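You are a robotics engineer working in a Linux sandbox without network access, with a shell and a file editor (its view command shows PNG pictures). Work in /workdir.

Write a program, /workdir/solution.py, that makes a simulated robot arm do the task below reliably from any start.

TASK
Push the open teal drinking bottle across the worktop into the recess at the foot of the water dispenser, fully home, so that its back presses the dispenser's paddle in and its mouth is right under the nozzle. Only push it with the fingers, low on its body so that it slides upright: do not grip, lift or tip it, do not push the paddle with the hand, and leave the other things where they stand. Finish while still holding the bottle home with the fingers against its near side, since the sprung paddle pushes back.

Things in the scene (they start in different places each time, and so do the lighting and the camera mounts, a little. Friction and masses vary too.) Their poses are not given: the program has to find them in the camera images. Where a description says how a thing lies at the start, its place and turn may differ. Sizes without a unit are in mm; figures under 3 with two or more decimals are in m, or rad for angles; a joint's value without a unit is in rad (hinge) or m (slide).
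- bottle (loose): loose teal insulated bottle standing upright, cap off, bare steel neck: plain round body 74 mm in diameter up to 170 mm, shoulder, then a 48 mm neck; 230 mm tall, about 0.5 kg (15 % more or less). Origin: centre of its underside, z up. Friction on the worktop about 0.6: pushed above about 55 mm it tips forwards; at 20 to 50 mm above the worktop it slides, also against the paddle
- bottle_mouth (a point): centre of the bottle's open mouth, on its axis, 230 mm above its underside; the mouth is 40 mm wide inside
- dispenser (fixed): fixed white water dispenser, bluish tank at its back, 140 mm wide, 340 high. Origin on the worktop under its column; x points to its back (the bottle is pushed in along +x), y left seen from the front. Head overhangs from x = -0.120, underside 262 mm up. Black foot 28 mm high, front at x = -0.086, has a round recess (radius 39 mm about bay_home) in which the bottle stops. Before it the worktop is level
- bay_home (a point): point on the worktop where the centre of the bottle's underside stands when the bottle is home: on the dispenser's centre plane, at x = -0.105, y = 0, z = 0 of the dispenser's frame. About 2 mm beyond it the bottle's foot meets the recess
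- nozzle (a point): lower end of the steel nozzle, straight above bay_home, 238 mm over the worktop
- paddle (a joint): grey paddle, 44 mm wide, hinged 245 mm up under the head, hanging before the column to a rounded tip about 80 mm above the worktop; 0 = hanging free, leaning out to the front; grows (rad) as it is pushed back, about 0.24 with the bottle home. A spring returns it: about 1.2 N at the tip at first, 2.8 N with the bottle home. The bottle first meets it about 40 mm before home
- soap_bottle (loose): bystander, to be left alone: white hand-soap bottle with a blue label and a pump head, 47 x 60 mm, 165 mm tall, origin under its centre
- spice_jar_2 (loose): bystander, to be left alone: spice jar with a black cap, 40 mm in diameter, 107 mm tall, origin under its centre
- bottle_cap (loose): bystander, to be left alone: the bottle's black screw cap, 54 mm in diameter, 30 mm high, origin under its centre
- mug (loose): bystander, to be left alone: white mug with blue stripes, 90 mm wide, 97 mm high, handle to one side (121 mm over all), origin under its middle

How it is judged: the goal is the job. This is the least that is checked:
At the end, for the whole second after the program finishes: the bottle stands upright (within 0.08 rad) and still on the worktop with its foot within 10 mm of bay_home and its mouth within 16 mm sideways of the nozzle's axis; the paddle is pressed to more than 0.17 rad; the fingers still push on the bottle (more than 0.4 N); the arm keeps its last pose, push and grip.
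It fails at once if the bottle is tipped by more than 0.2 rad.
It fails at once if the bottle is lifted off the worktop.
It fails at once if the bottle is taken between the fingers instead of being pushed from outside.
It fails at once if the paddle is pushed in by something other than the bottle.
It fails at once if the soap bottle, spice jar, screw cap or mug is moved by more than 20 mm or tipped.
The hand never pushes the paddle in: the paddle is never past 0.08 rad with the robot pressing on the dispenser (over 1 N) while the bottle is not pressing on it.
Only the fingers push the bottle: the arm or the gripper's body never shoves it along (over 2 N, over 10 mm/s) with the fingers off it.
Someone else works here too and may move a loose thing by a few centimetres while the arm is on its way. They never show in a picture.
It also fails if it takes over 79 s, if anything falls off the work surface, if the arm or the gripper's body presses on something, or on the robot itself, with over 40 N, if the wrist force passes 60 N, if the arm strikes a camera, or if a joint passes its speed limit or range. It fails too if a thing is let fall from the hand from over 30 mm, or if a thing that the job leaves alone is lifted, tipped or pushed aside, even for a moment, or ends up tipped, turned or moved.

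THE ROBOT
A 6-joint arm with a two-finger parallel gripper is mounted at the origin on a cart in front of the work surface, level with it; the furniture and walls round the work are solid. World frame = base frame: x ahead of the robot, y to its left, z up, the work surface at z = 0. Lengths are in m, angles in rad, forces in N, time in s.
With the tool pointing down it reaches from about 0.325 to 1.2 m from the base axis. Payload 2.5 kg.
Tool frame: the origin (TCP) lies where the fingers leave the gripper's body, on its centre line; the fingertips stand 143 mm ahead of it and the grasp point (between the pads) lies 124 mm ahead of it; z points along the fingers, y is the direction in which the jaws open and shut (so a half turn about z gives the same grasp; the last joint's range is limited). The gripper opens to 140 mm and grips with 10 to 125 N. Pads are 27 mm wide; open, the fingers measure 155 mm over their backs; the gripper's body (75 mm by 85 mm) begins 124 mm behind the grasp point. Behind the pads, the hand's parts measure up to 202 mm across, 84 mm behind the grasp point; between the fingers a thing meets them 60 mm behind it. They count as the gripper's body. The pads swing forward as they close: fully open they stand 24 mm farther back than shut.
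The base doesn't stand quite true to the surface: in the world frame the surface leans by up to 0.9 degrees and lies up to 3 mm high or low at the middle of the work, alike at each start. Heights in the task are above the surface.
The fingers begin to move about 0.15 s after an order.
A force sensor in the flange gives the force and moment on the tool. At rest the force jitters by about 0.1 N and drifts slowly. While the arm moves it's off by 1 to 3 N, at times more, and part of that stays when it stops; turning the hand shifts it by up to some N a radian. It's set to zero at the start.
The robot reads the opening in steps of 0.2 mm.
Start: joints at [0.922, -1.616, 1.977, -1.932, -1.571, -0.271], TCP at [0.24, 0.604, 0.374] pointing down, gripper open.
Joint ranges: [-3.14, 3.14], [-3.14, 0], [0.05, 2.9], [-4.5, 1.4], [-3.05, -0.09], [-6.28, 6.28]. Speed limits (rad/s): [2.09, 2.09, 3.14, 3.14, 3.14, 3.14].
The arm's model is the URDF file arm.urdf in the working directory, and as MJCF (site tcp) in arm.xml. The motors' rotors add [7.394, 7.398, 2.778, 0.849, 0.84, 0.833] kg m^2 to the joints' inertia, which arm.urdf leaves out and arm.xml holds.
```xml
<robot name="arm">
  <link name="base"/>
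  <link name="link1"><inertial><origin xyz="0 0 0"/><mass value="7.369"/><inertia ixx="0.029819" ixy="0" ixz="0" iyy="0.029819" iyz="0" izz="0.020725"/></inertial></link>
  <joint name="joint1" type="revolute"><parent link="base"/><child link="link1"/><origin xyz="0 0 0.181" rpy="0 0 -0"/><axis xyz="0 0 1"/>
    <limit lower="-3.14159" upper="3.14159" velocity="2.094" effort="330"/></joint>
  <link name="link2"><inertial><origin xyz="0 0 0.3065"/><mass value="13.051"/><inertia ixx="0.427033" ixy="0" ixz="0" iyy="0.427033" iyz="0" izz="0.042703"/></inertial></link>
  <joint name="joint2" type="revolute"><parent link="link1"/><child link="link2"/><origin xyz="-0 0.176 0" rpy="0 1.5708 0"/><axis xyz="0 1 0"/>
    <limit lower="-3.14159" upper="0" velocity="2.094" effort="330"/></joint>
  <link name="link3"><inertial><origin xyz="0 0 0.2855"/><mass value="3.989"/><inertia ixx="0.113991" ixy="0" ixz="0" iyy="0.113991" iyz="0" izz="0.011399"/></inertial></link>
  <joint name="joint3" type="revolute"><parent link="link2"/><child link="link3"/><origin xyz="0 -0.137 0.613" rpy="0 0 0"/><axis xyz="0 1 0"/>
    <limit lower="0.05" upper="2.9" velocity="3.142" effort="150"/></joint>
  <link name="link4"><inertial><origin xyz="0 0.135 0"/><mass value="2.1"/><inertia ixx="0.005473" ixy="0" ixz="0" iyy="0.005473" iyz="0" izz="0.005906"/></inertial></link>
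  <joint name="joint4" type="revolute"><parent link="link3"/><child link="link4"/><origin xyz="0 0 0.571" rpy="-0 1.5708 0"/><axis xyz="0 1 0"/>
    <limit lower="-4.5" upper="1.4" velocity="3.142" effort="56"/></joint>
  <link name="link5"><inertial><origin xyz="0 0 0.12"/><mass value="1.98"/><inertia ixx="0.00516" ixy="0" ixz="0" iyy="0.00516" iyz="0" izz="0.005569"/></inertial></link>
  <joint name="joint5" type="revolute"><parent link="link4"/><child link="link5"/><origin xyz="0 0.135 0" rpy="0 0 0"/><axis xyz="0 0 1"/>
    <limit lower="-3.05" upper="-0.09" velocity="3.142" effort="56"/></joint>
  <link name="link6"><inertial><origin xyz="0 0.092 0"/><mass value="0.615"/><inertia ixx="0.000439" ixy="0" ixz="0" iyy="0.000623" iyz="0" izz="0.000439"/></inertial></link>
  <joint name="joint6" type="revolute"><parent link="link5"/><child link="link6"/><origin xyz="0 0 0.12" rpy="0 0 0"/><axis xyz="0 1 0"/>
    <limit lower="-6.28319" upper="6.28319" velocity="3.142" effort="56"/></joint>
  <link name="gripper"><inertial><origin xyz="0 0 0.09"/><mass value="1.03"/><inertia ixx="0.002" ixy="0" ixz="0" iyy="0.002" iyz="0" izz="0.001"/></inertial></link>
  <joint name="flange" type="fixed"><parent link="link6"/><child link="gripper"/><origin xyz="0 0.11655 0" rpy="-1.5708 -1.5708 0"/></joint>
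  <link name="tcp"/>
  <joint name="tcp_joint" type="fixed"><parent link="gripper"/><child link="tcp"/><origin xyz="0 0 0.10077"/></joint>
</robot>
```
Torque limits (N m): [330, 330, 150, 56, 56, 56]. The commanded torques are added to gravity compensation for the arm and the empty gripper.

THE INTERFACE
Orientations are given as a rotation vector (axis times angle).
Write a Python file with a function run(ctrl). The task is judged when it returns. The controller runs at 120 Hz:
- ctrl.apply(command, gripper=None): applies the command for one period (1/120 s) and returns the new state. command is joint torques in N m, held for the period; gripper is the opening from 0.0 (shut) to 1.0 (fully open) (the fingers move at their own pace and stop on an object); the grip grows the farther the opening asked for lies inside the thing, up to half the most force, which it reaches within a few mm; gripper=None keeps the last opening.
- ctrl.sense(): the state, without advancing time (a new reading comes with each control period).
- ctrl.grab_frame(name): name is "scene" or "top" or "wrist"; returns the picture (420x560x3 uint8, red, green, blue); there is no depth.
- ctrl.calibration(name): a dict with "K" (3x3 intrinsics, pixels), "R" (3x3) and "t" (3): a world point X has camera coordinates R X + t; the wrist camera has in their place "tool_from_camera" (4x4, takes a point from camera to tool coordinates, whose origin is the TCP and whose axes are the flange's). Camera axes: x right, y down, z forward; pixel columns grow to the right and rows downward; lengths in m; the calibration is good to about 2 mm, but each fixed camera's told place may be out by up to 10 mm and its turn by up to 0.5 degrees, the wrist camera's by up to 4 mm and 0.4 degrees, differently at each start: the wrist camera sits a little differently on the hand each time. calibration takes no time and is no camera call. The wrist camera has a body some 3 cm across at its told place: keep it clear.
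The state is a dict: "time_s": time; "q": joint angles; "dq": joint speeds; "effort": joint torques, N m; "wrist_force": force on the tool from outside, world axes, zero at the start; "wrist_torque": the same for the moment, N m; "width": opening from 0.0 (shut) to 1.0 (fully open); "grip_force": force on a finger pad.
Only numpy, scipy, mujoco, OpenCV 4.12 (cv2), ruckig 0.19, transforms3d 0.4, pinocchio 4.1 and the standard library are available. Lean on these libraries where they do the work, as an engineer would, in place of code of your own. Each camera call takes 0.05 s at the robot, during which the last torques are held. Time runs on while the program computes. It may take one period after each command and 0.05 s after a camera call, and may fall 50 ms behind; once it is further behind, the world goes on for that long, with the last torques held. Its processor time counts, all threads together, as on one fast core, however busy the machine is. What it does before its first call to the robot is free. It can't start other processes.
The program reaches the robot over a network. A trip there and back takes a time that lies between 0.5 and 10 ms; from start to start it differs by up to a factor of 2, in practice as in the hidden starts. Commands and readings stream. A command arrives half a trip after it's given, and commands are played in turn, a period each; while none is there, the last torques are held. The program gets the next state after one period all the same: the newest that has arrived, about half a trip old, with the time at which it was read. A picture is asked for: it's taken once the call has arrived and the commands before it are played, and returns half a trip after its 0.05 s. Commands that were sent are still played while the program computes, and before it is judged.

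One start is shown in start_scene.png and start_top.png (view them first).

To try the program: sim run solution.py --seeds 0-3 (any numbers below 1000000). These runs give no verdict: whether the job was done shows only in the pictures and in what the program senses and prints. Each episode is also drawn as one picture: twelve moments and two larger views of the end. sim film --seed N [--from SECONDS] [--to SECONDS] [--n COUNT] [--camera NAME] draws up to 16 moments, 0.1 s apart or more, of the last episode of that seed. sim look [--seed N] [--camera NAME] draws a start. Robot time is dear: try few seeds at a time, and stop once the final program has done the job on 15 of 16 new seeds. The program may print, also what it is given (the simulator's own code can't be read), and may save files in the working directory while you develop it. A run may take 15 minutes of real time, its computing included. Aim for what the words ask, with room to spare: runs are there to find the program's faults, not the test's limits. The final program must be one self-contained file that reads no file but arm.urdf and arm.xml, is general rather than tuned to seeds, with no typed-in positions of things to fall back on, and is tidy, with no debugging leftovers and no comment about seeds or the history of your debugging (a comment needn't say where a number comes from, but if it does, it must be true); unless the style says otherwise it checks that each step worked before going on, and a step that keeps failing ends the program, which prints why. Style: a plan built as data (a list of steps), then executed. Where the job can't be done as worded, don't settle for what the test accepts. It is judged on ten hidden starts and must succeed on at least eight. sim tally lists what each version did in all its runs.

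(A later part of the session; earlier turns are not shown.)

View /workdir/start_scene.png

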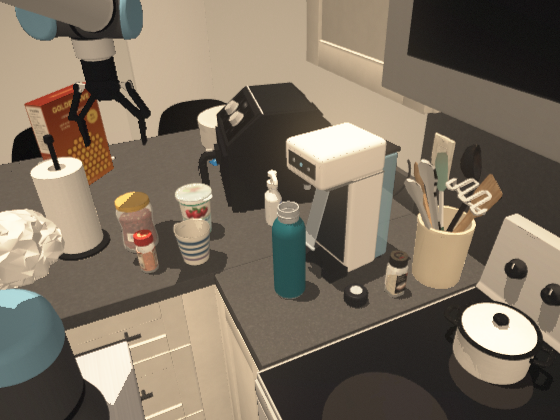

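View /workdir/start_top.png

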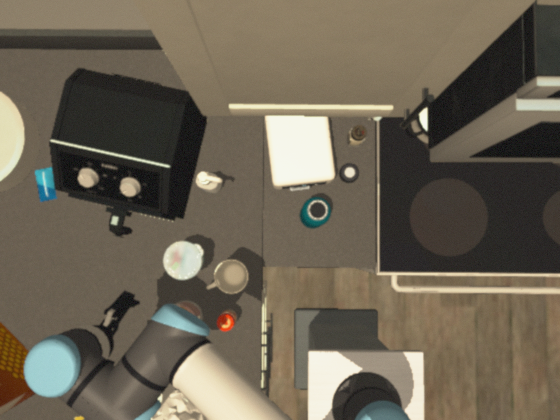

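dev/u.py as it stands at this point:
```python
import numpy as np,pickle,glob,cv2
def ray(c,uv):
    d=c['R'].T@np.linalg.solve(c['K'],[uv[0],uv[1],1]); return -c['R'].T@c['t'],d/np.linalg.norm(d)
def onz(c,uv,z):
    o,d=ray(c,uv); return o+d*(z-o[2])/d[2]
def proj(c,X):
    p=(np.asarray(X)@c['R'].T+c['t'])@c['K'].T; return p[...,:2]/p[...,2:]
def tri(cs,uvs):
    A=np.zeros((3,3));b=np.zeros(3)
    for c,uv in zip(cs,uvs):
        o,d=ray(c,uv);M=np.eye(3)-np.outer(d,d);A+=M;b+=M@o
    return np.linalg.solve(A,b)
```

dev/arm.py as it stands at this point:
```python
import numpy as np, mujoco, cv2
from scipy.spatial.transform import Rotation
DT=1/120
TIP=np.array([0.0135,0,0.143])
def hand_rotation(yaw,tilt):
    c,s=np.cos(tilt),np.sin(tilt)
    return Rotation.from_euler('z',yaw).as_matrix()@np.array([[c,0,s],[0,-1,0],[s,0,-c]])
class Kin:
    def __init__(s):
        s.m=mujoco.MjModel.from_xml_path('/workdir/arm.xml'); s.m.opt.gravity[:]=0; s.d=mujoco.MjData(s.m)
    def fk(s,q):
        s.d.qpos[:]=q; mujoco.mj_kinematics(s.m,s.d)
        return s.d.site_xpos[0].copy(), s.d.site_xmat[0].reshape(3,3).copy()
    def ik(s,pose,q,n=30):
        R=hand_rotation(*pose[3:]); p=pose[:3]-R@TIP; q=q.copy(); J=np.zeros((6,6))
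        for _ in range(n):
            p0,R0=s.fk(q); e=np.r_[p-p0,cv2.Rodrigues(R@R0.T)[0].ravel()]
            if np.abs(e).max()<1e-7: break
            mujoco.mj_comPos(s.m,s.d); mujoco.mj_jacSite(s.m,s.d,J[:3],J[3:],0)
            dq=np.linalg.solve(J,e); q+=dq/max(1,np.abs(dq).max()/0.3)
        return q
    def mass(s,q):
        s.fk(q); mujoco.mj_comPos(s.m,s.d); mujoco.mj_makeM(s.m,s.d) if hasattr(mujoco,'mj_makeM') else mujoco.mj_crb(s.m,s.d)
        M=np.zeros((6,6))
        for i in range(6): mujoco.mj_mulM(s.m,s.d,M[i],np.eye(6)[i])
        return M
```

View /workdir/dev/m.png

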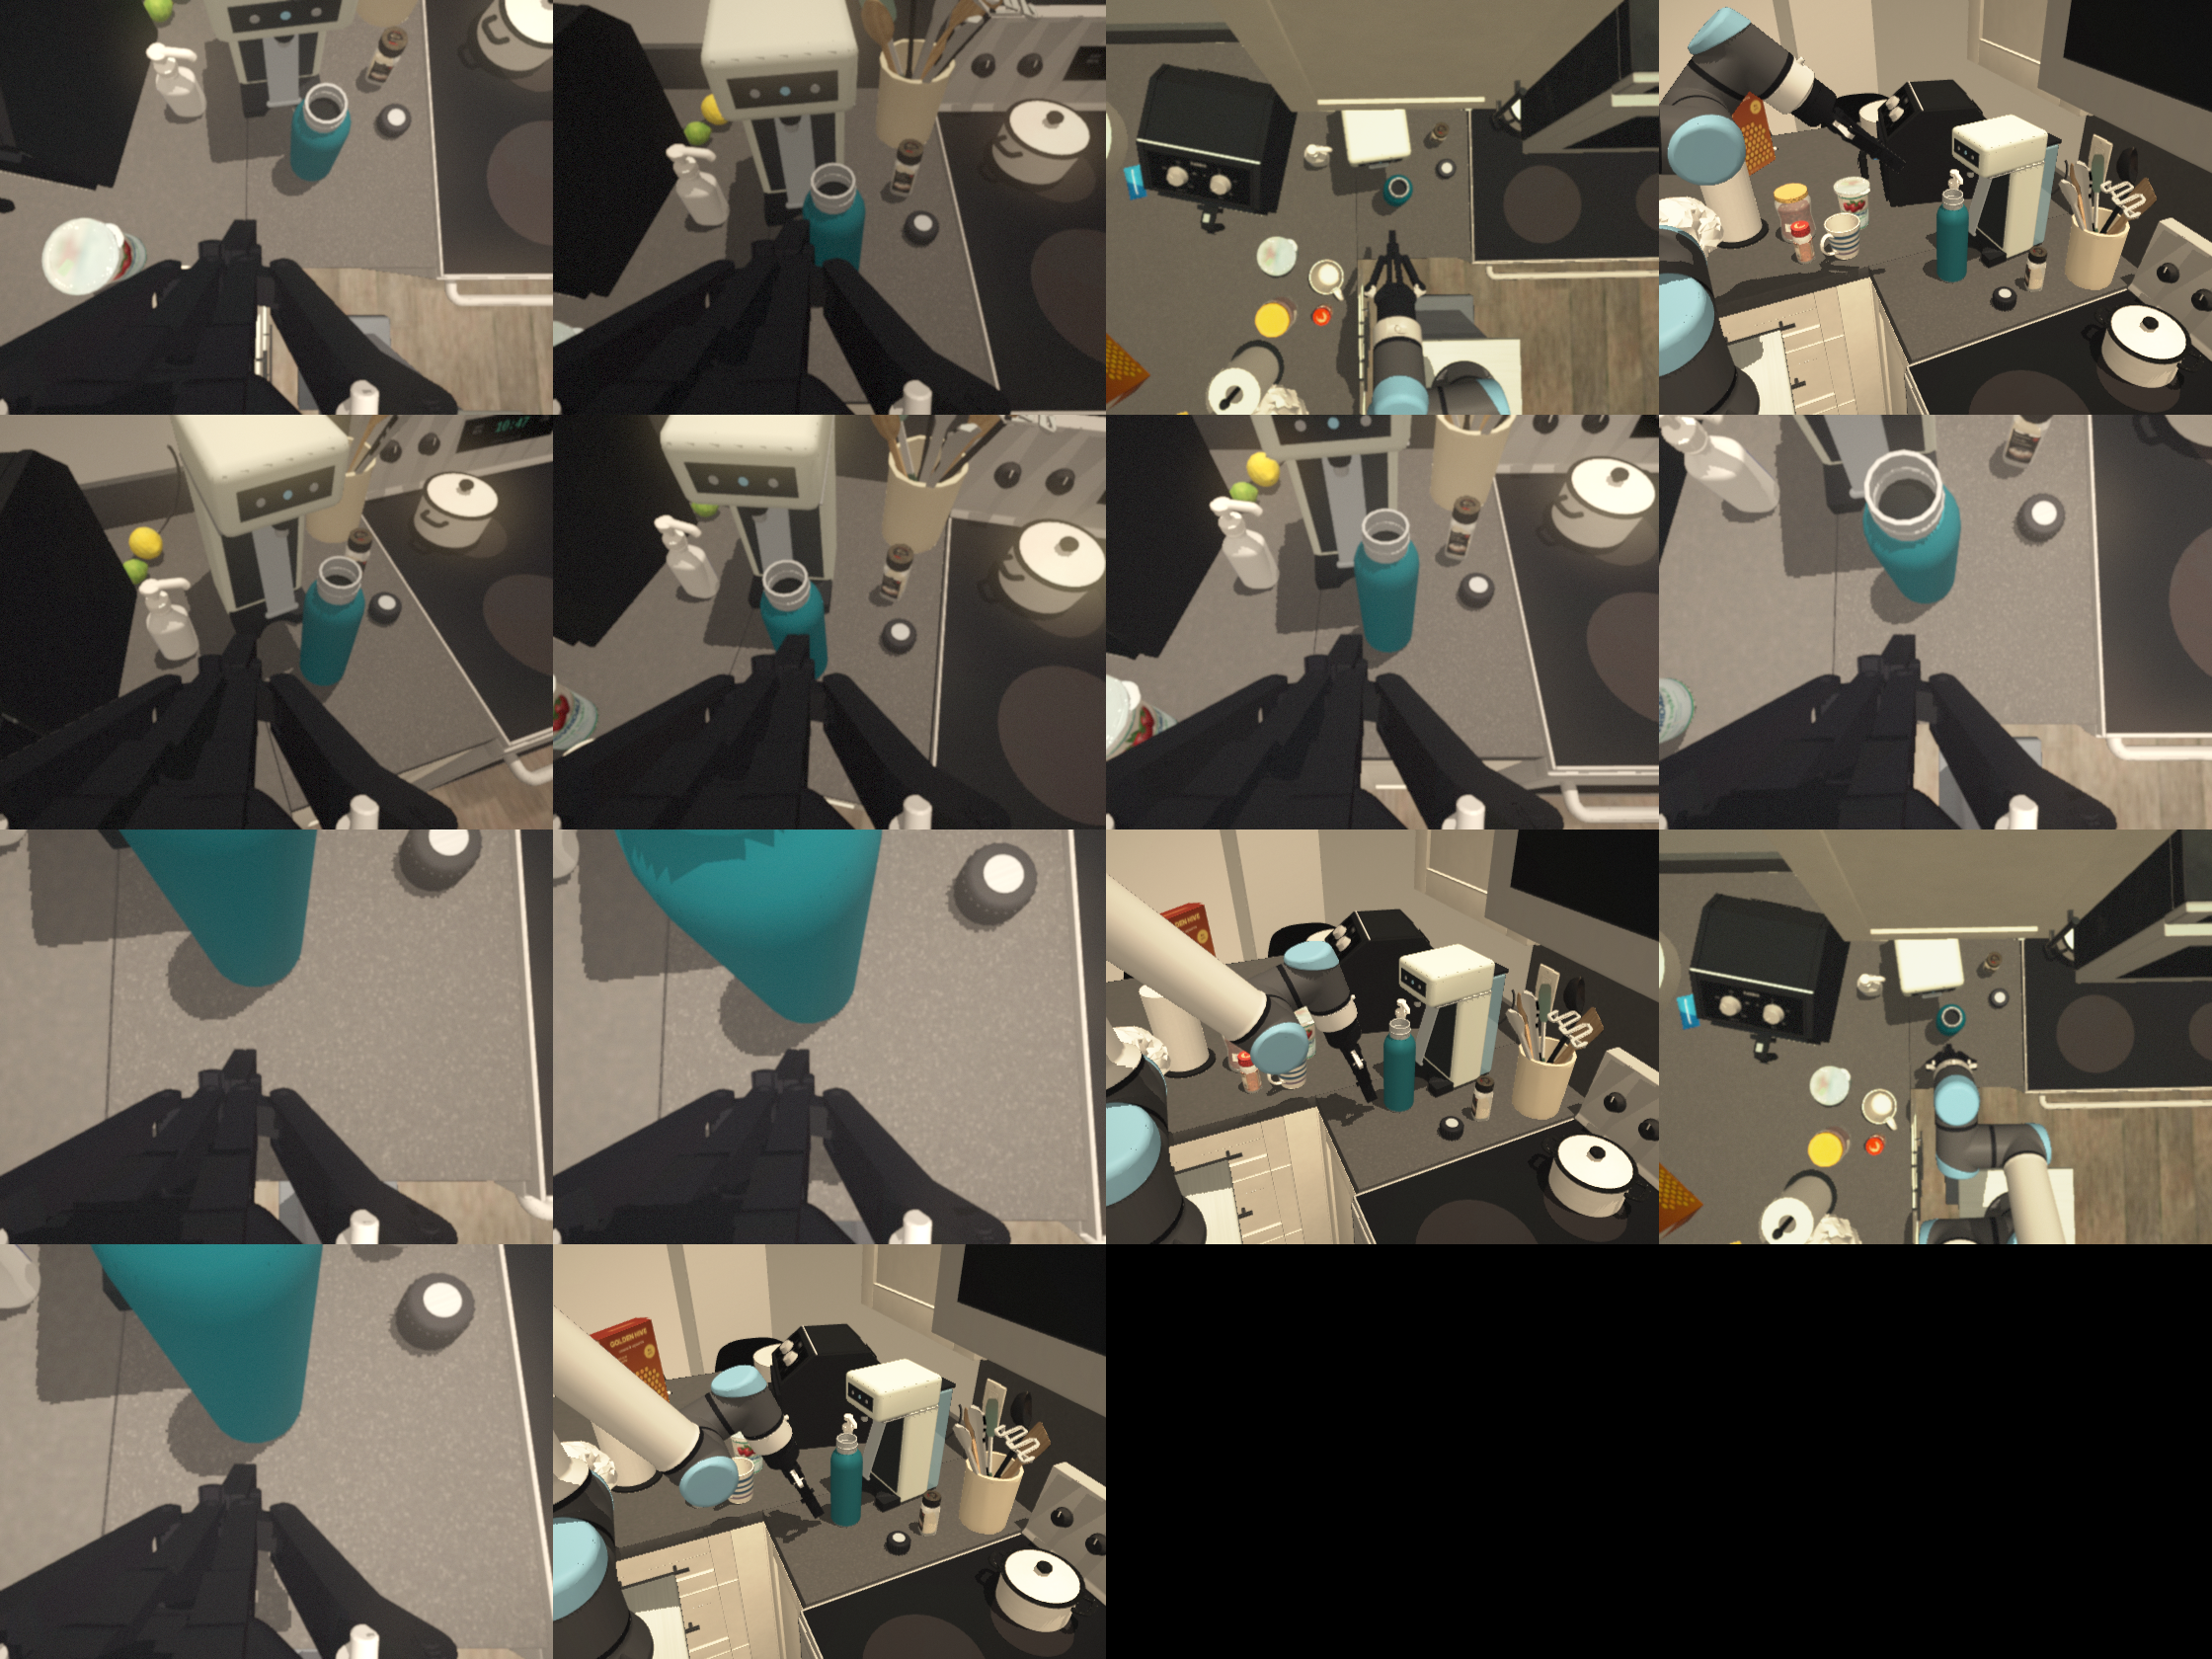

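```bash
cd /workdir/dev; python -c "
from u import *
F,L=pickle.load(open(sorted(glob.glob('d1_*'))[-1],'rb'))
g=lambda i,x,y:(255*(cv2.resize(F[i]['im'][y:y+250,x:x+220,::-1],None,fx=4,fy=4,interpolation=cv2.INTER_CUBIC)/255)**.7).astype(np.uint8)
cv2.imwrite('m.png',np.vstack([np.hstack([g(3,130,0),g(6,160,0)]),np.hstack([g(7,90,0),g(8,130,0)])]))
cv2.imwrite('m2.png',(255*(cv2.resize(F[11]['im'][170:310,170:330,::-1],None,fx=6,fy=6,interpolation=cv2.INTER_CUBIC)/255)**.5).astype(np.uint8))
import arm
f=F[11];print(proj(f['cal'],f['pose'][:3]),proj(f['cal'],f['pose'][:3]+[0,.007,0]))
"
```

View /workdir/dev/m.png

View /workdir/dev/m2.png

```text
[251.85956237 217.45260328] [241.09488197 217.44383834]
```

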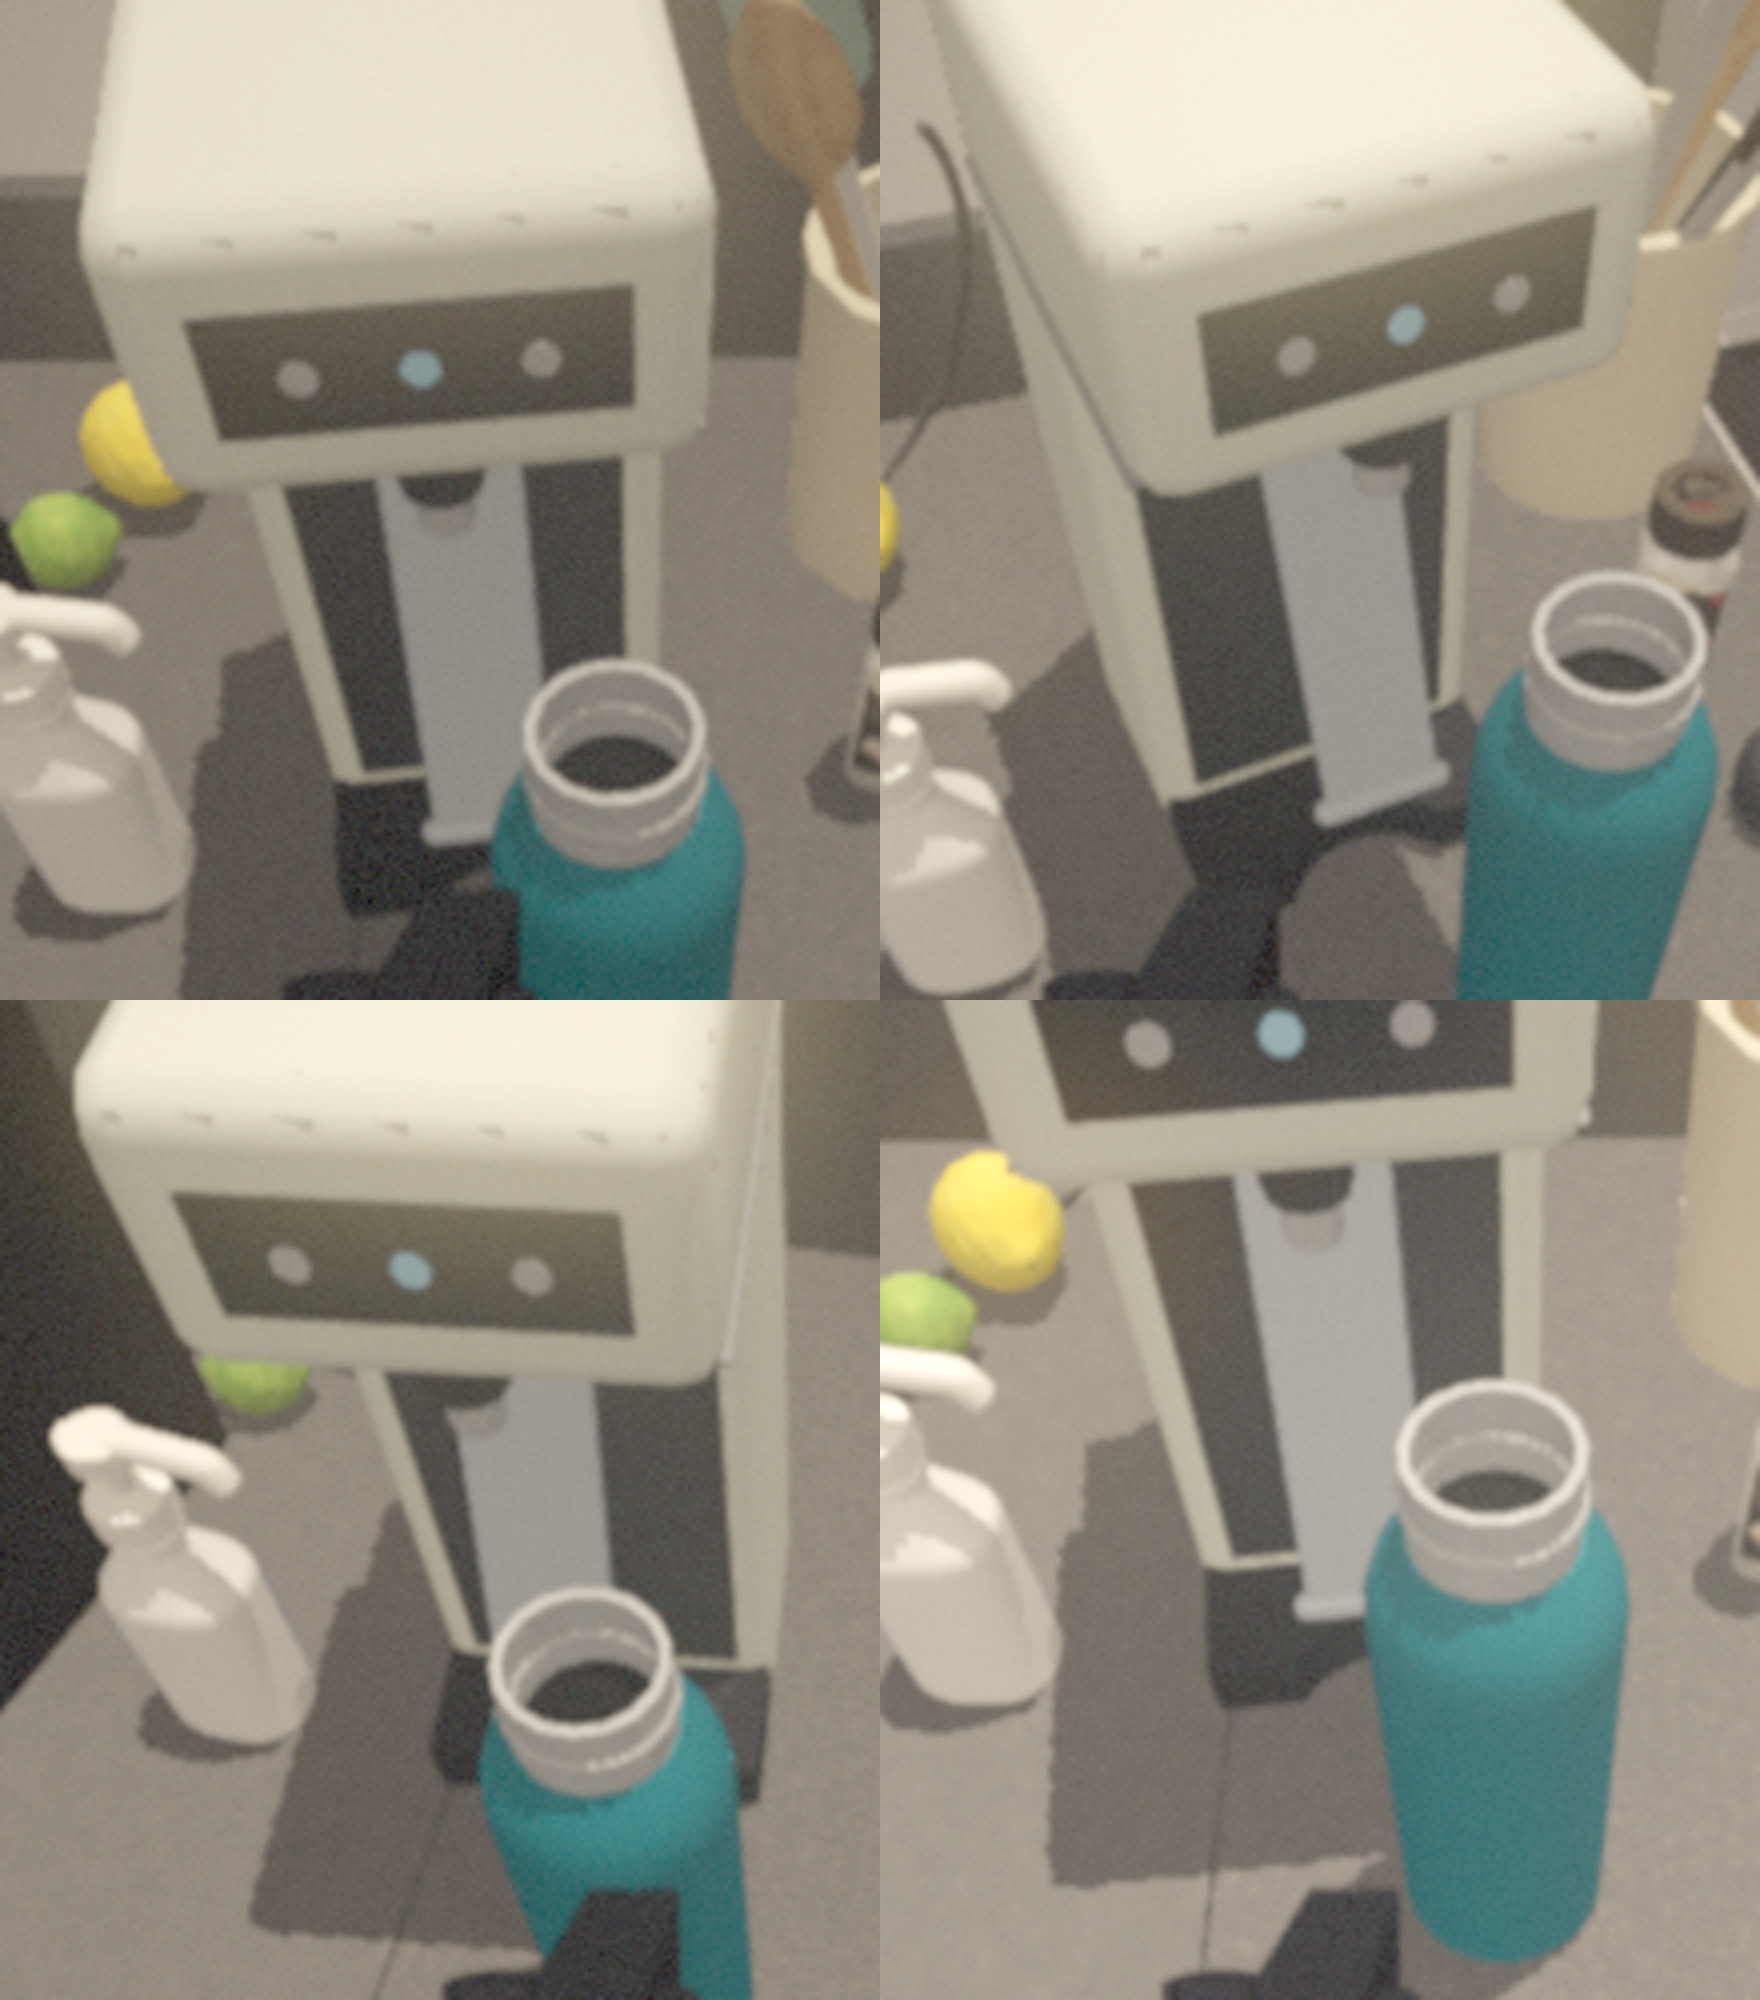

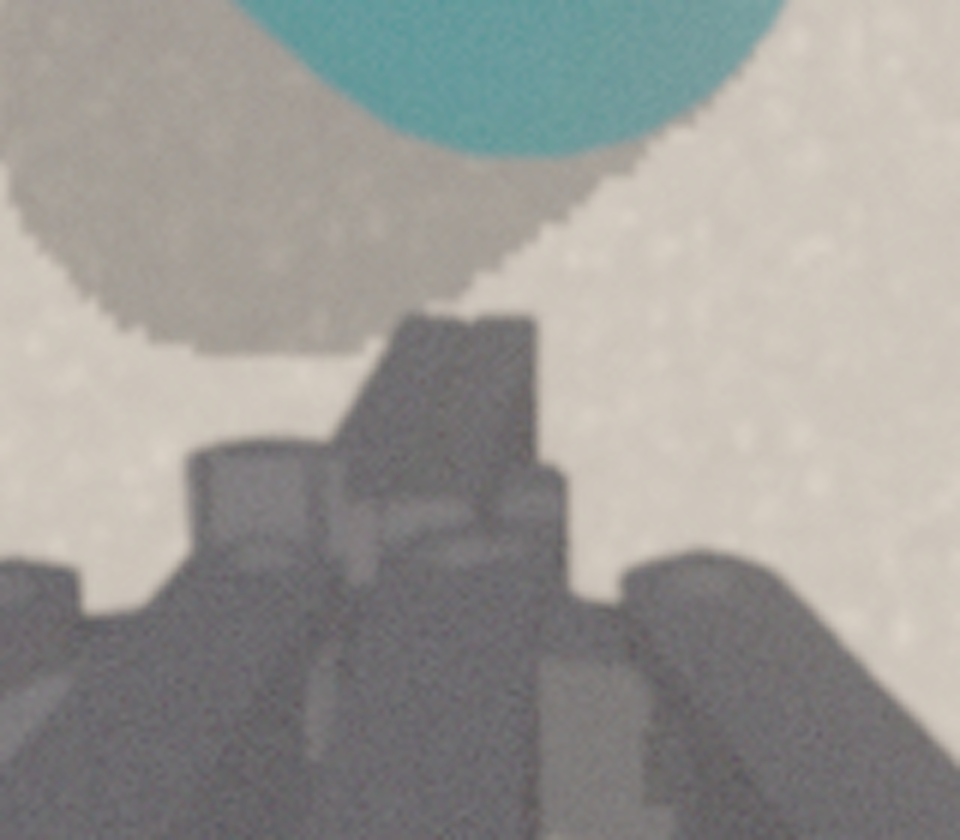

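```bash
cd /workdir/dev; cat > t2.py <<'E'
from u import *
from scipy.optimize import least_squares
from scipy.spatial.transform import Rotation as Rot
np.set_printoptions(precision=4,suppress=True,linewidth=200)
F,L=pickle.load(open(sorted(glob.glob('d1_*'))[0],'rb'))
off={3:130,6:160,7:90,8:130}
P={'TL':{3:(185,322),6:(319,316),7:(171,192)},'TR':{3:(633,286),6:(717,205),7:(620,214)},'BR':{3:(635,406),6:(703,326),7:(636,336),8:(632,86)},'BL':{3:(221,441),6:(336,437),7:(226,315),8:(187,123)},
'bBL':{3:(362,770),6:(316,787),7:(478,645),8:(351,556)},'bBR':{6:(559,702),7:(737,660)},'pL':{3:(422,831),6:(435,814),8:(416,607)},'pLtop':{3:(378,480),8:(353,175)},'footL':{3:(352,915),7:(445,780),8:(347,706)},'colL':{3:(335,778),6:(290,802),7:(455,650),8:(325,566)}}
X={}
for k,v in P.items():
    uv=[((a+.5)/4-.5+off[i],(b+.5)/4-.5) for i,(a,b) in v.items()]; cs=[F[i]['cal'] for i in v]
    X[k]=tri(cs,uv); print(k,X[k],np.array([proj(c,X[k])-u for c,u in zip(cs,uv)]).round(1).ravel())
y=X['TL']+X['BL']-X['TR']-X['BR']; yaw=np.arctan2(-y[0],y[1]); R=Rot.from_euler('z',yaw).as_matrix(); c=sum(X[k] for k in ('TL','TR','BL','BR'))/4; c[2]=0
print(yaw)
for k in X: print(k,(X[k]-c)@R+[-.1205,0,0])
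E
python t2.py
```

```text
TL [0.6037 0.2757 0.3186] [-0.4 -0.3  0.4  0.7  0.2 -0.4]
TR [0.6166 0.1768 0.3187] [ 0.1 -0.3  0.1  0.8 -0.1 -0.6]
BR [0.6161 0.1767 0.2855] [-0.2 -0.2  0.1  0.7 -0.2 -0.8  0.6  0.2]
BL [0.6036 0.2756 0.2851] [-0.1 -0.   0.2  0.5 -0.1 -0.6  0.2  0.2]
bBL [0.6896 0.2915 0.0337] [ 0.   0.4 -0.  -0.1 -0.3 -0.8  0.4  0.5]
bBR [0.7025 0.1805 0.034 ] [ 0.   0.1  0.  -0.1]
pL [0.6272 0.2546 0.0828] [ 0.2 -0.3  0.1  0.6 -0.1 -0.3]
pLtop [0.6064 0.2412 0.2703] [-0.7  0.   0.7 -0. ]
footL [0.6349 0.2936 0.0076] [ 0.3  0.1  0.  -0.  -0.3 -0. ]
colL [0.6898 0.3035 0.0273] [ 0.3  0.6 -0.   0.  -0.4 -1.   0.3  0.4]
0.12806691212005017
TL [-0.1205  0.0499  0.3186]
TR [-0.1203 -0.0498  0.3187]
BR [-0.1207 -0.0499  0.2855]
BL [-0.1205  0.0498  0.2851]
bBL [-0.0332  0.0546  0.0337]
bBR [-0.0346 -0.0572  0.034 ]
pL [-0.0998  0.0259  0.0828]
pLtop [-0.1221  0.0153  0.2703]
footL [-0.0872  0.0636  0.0076]
colL [-0.0315  0.0665  0.0273]
```

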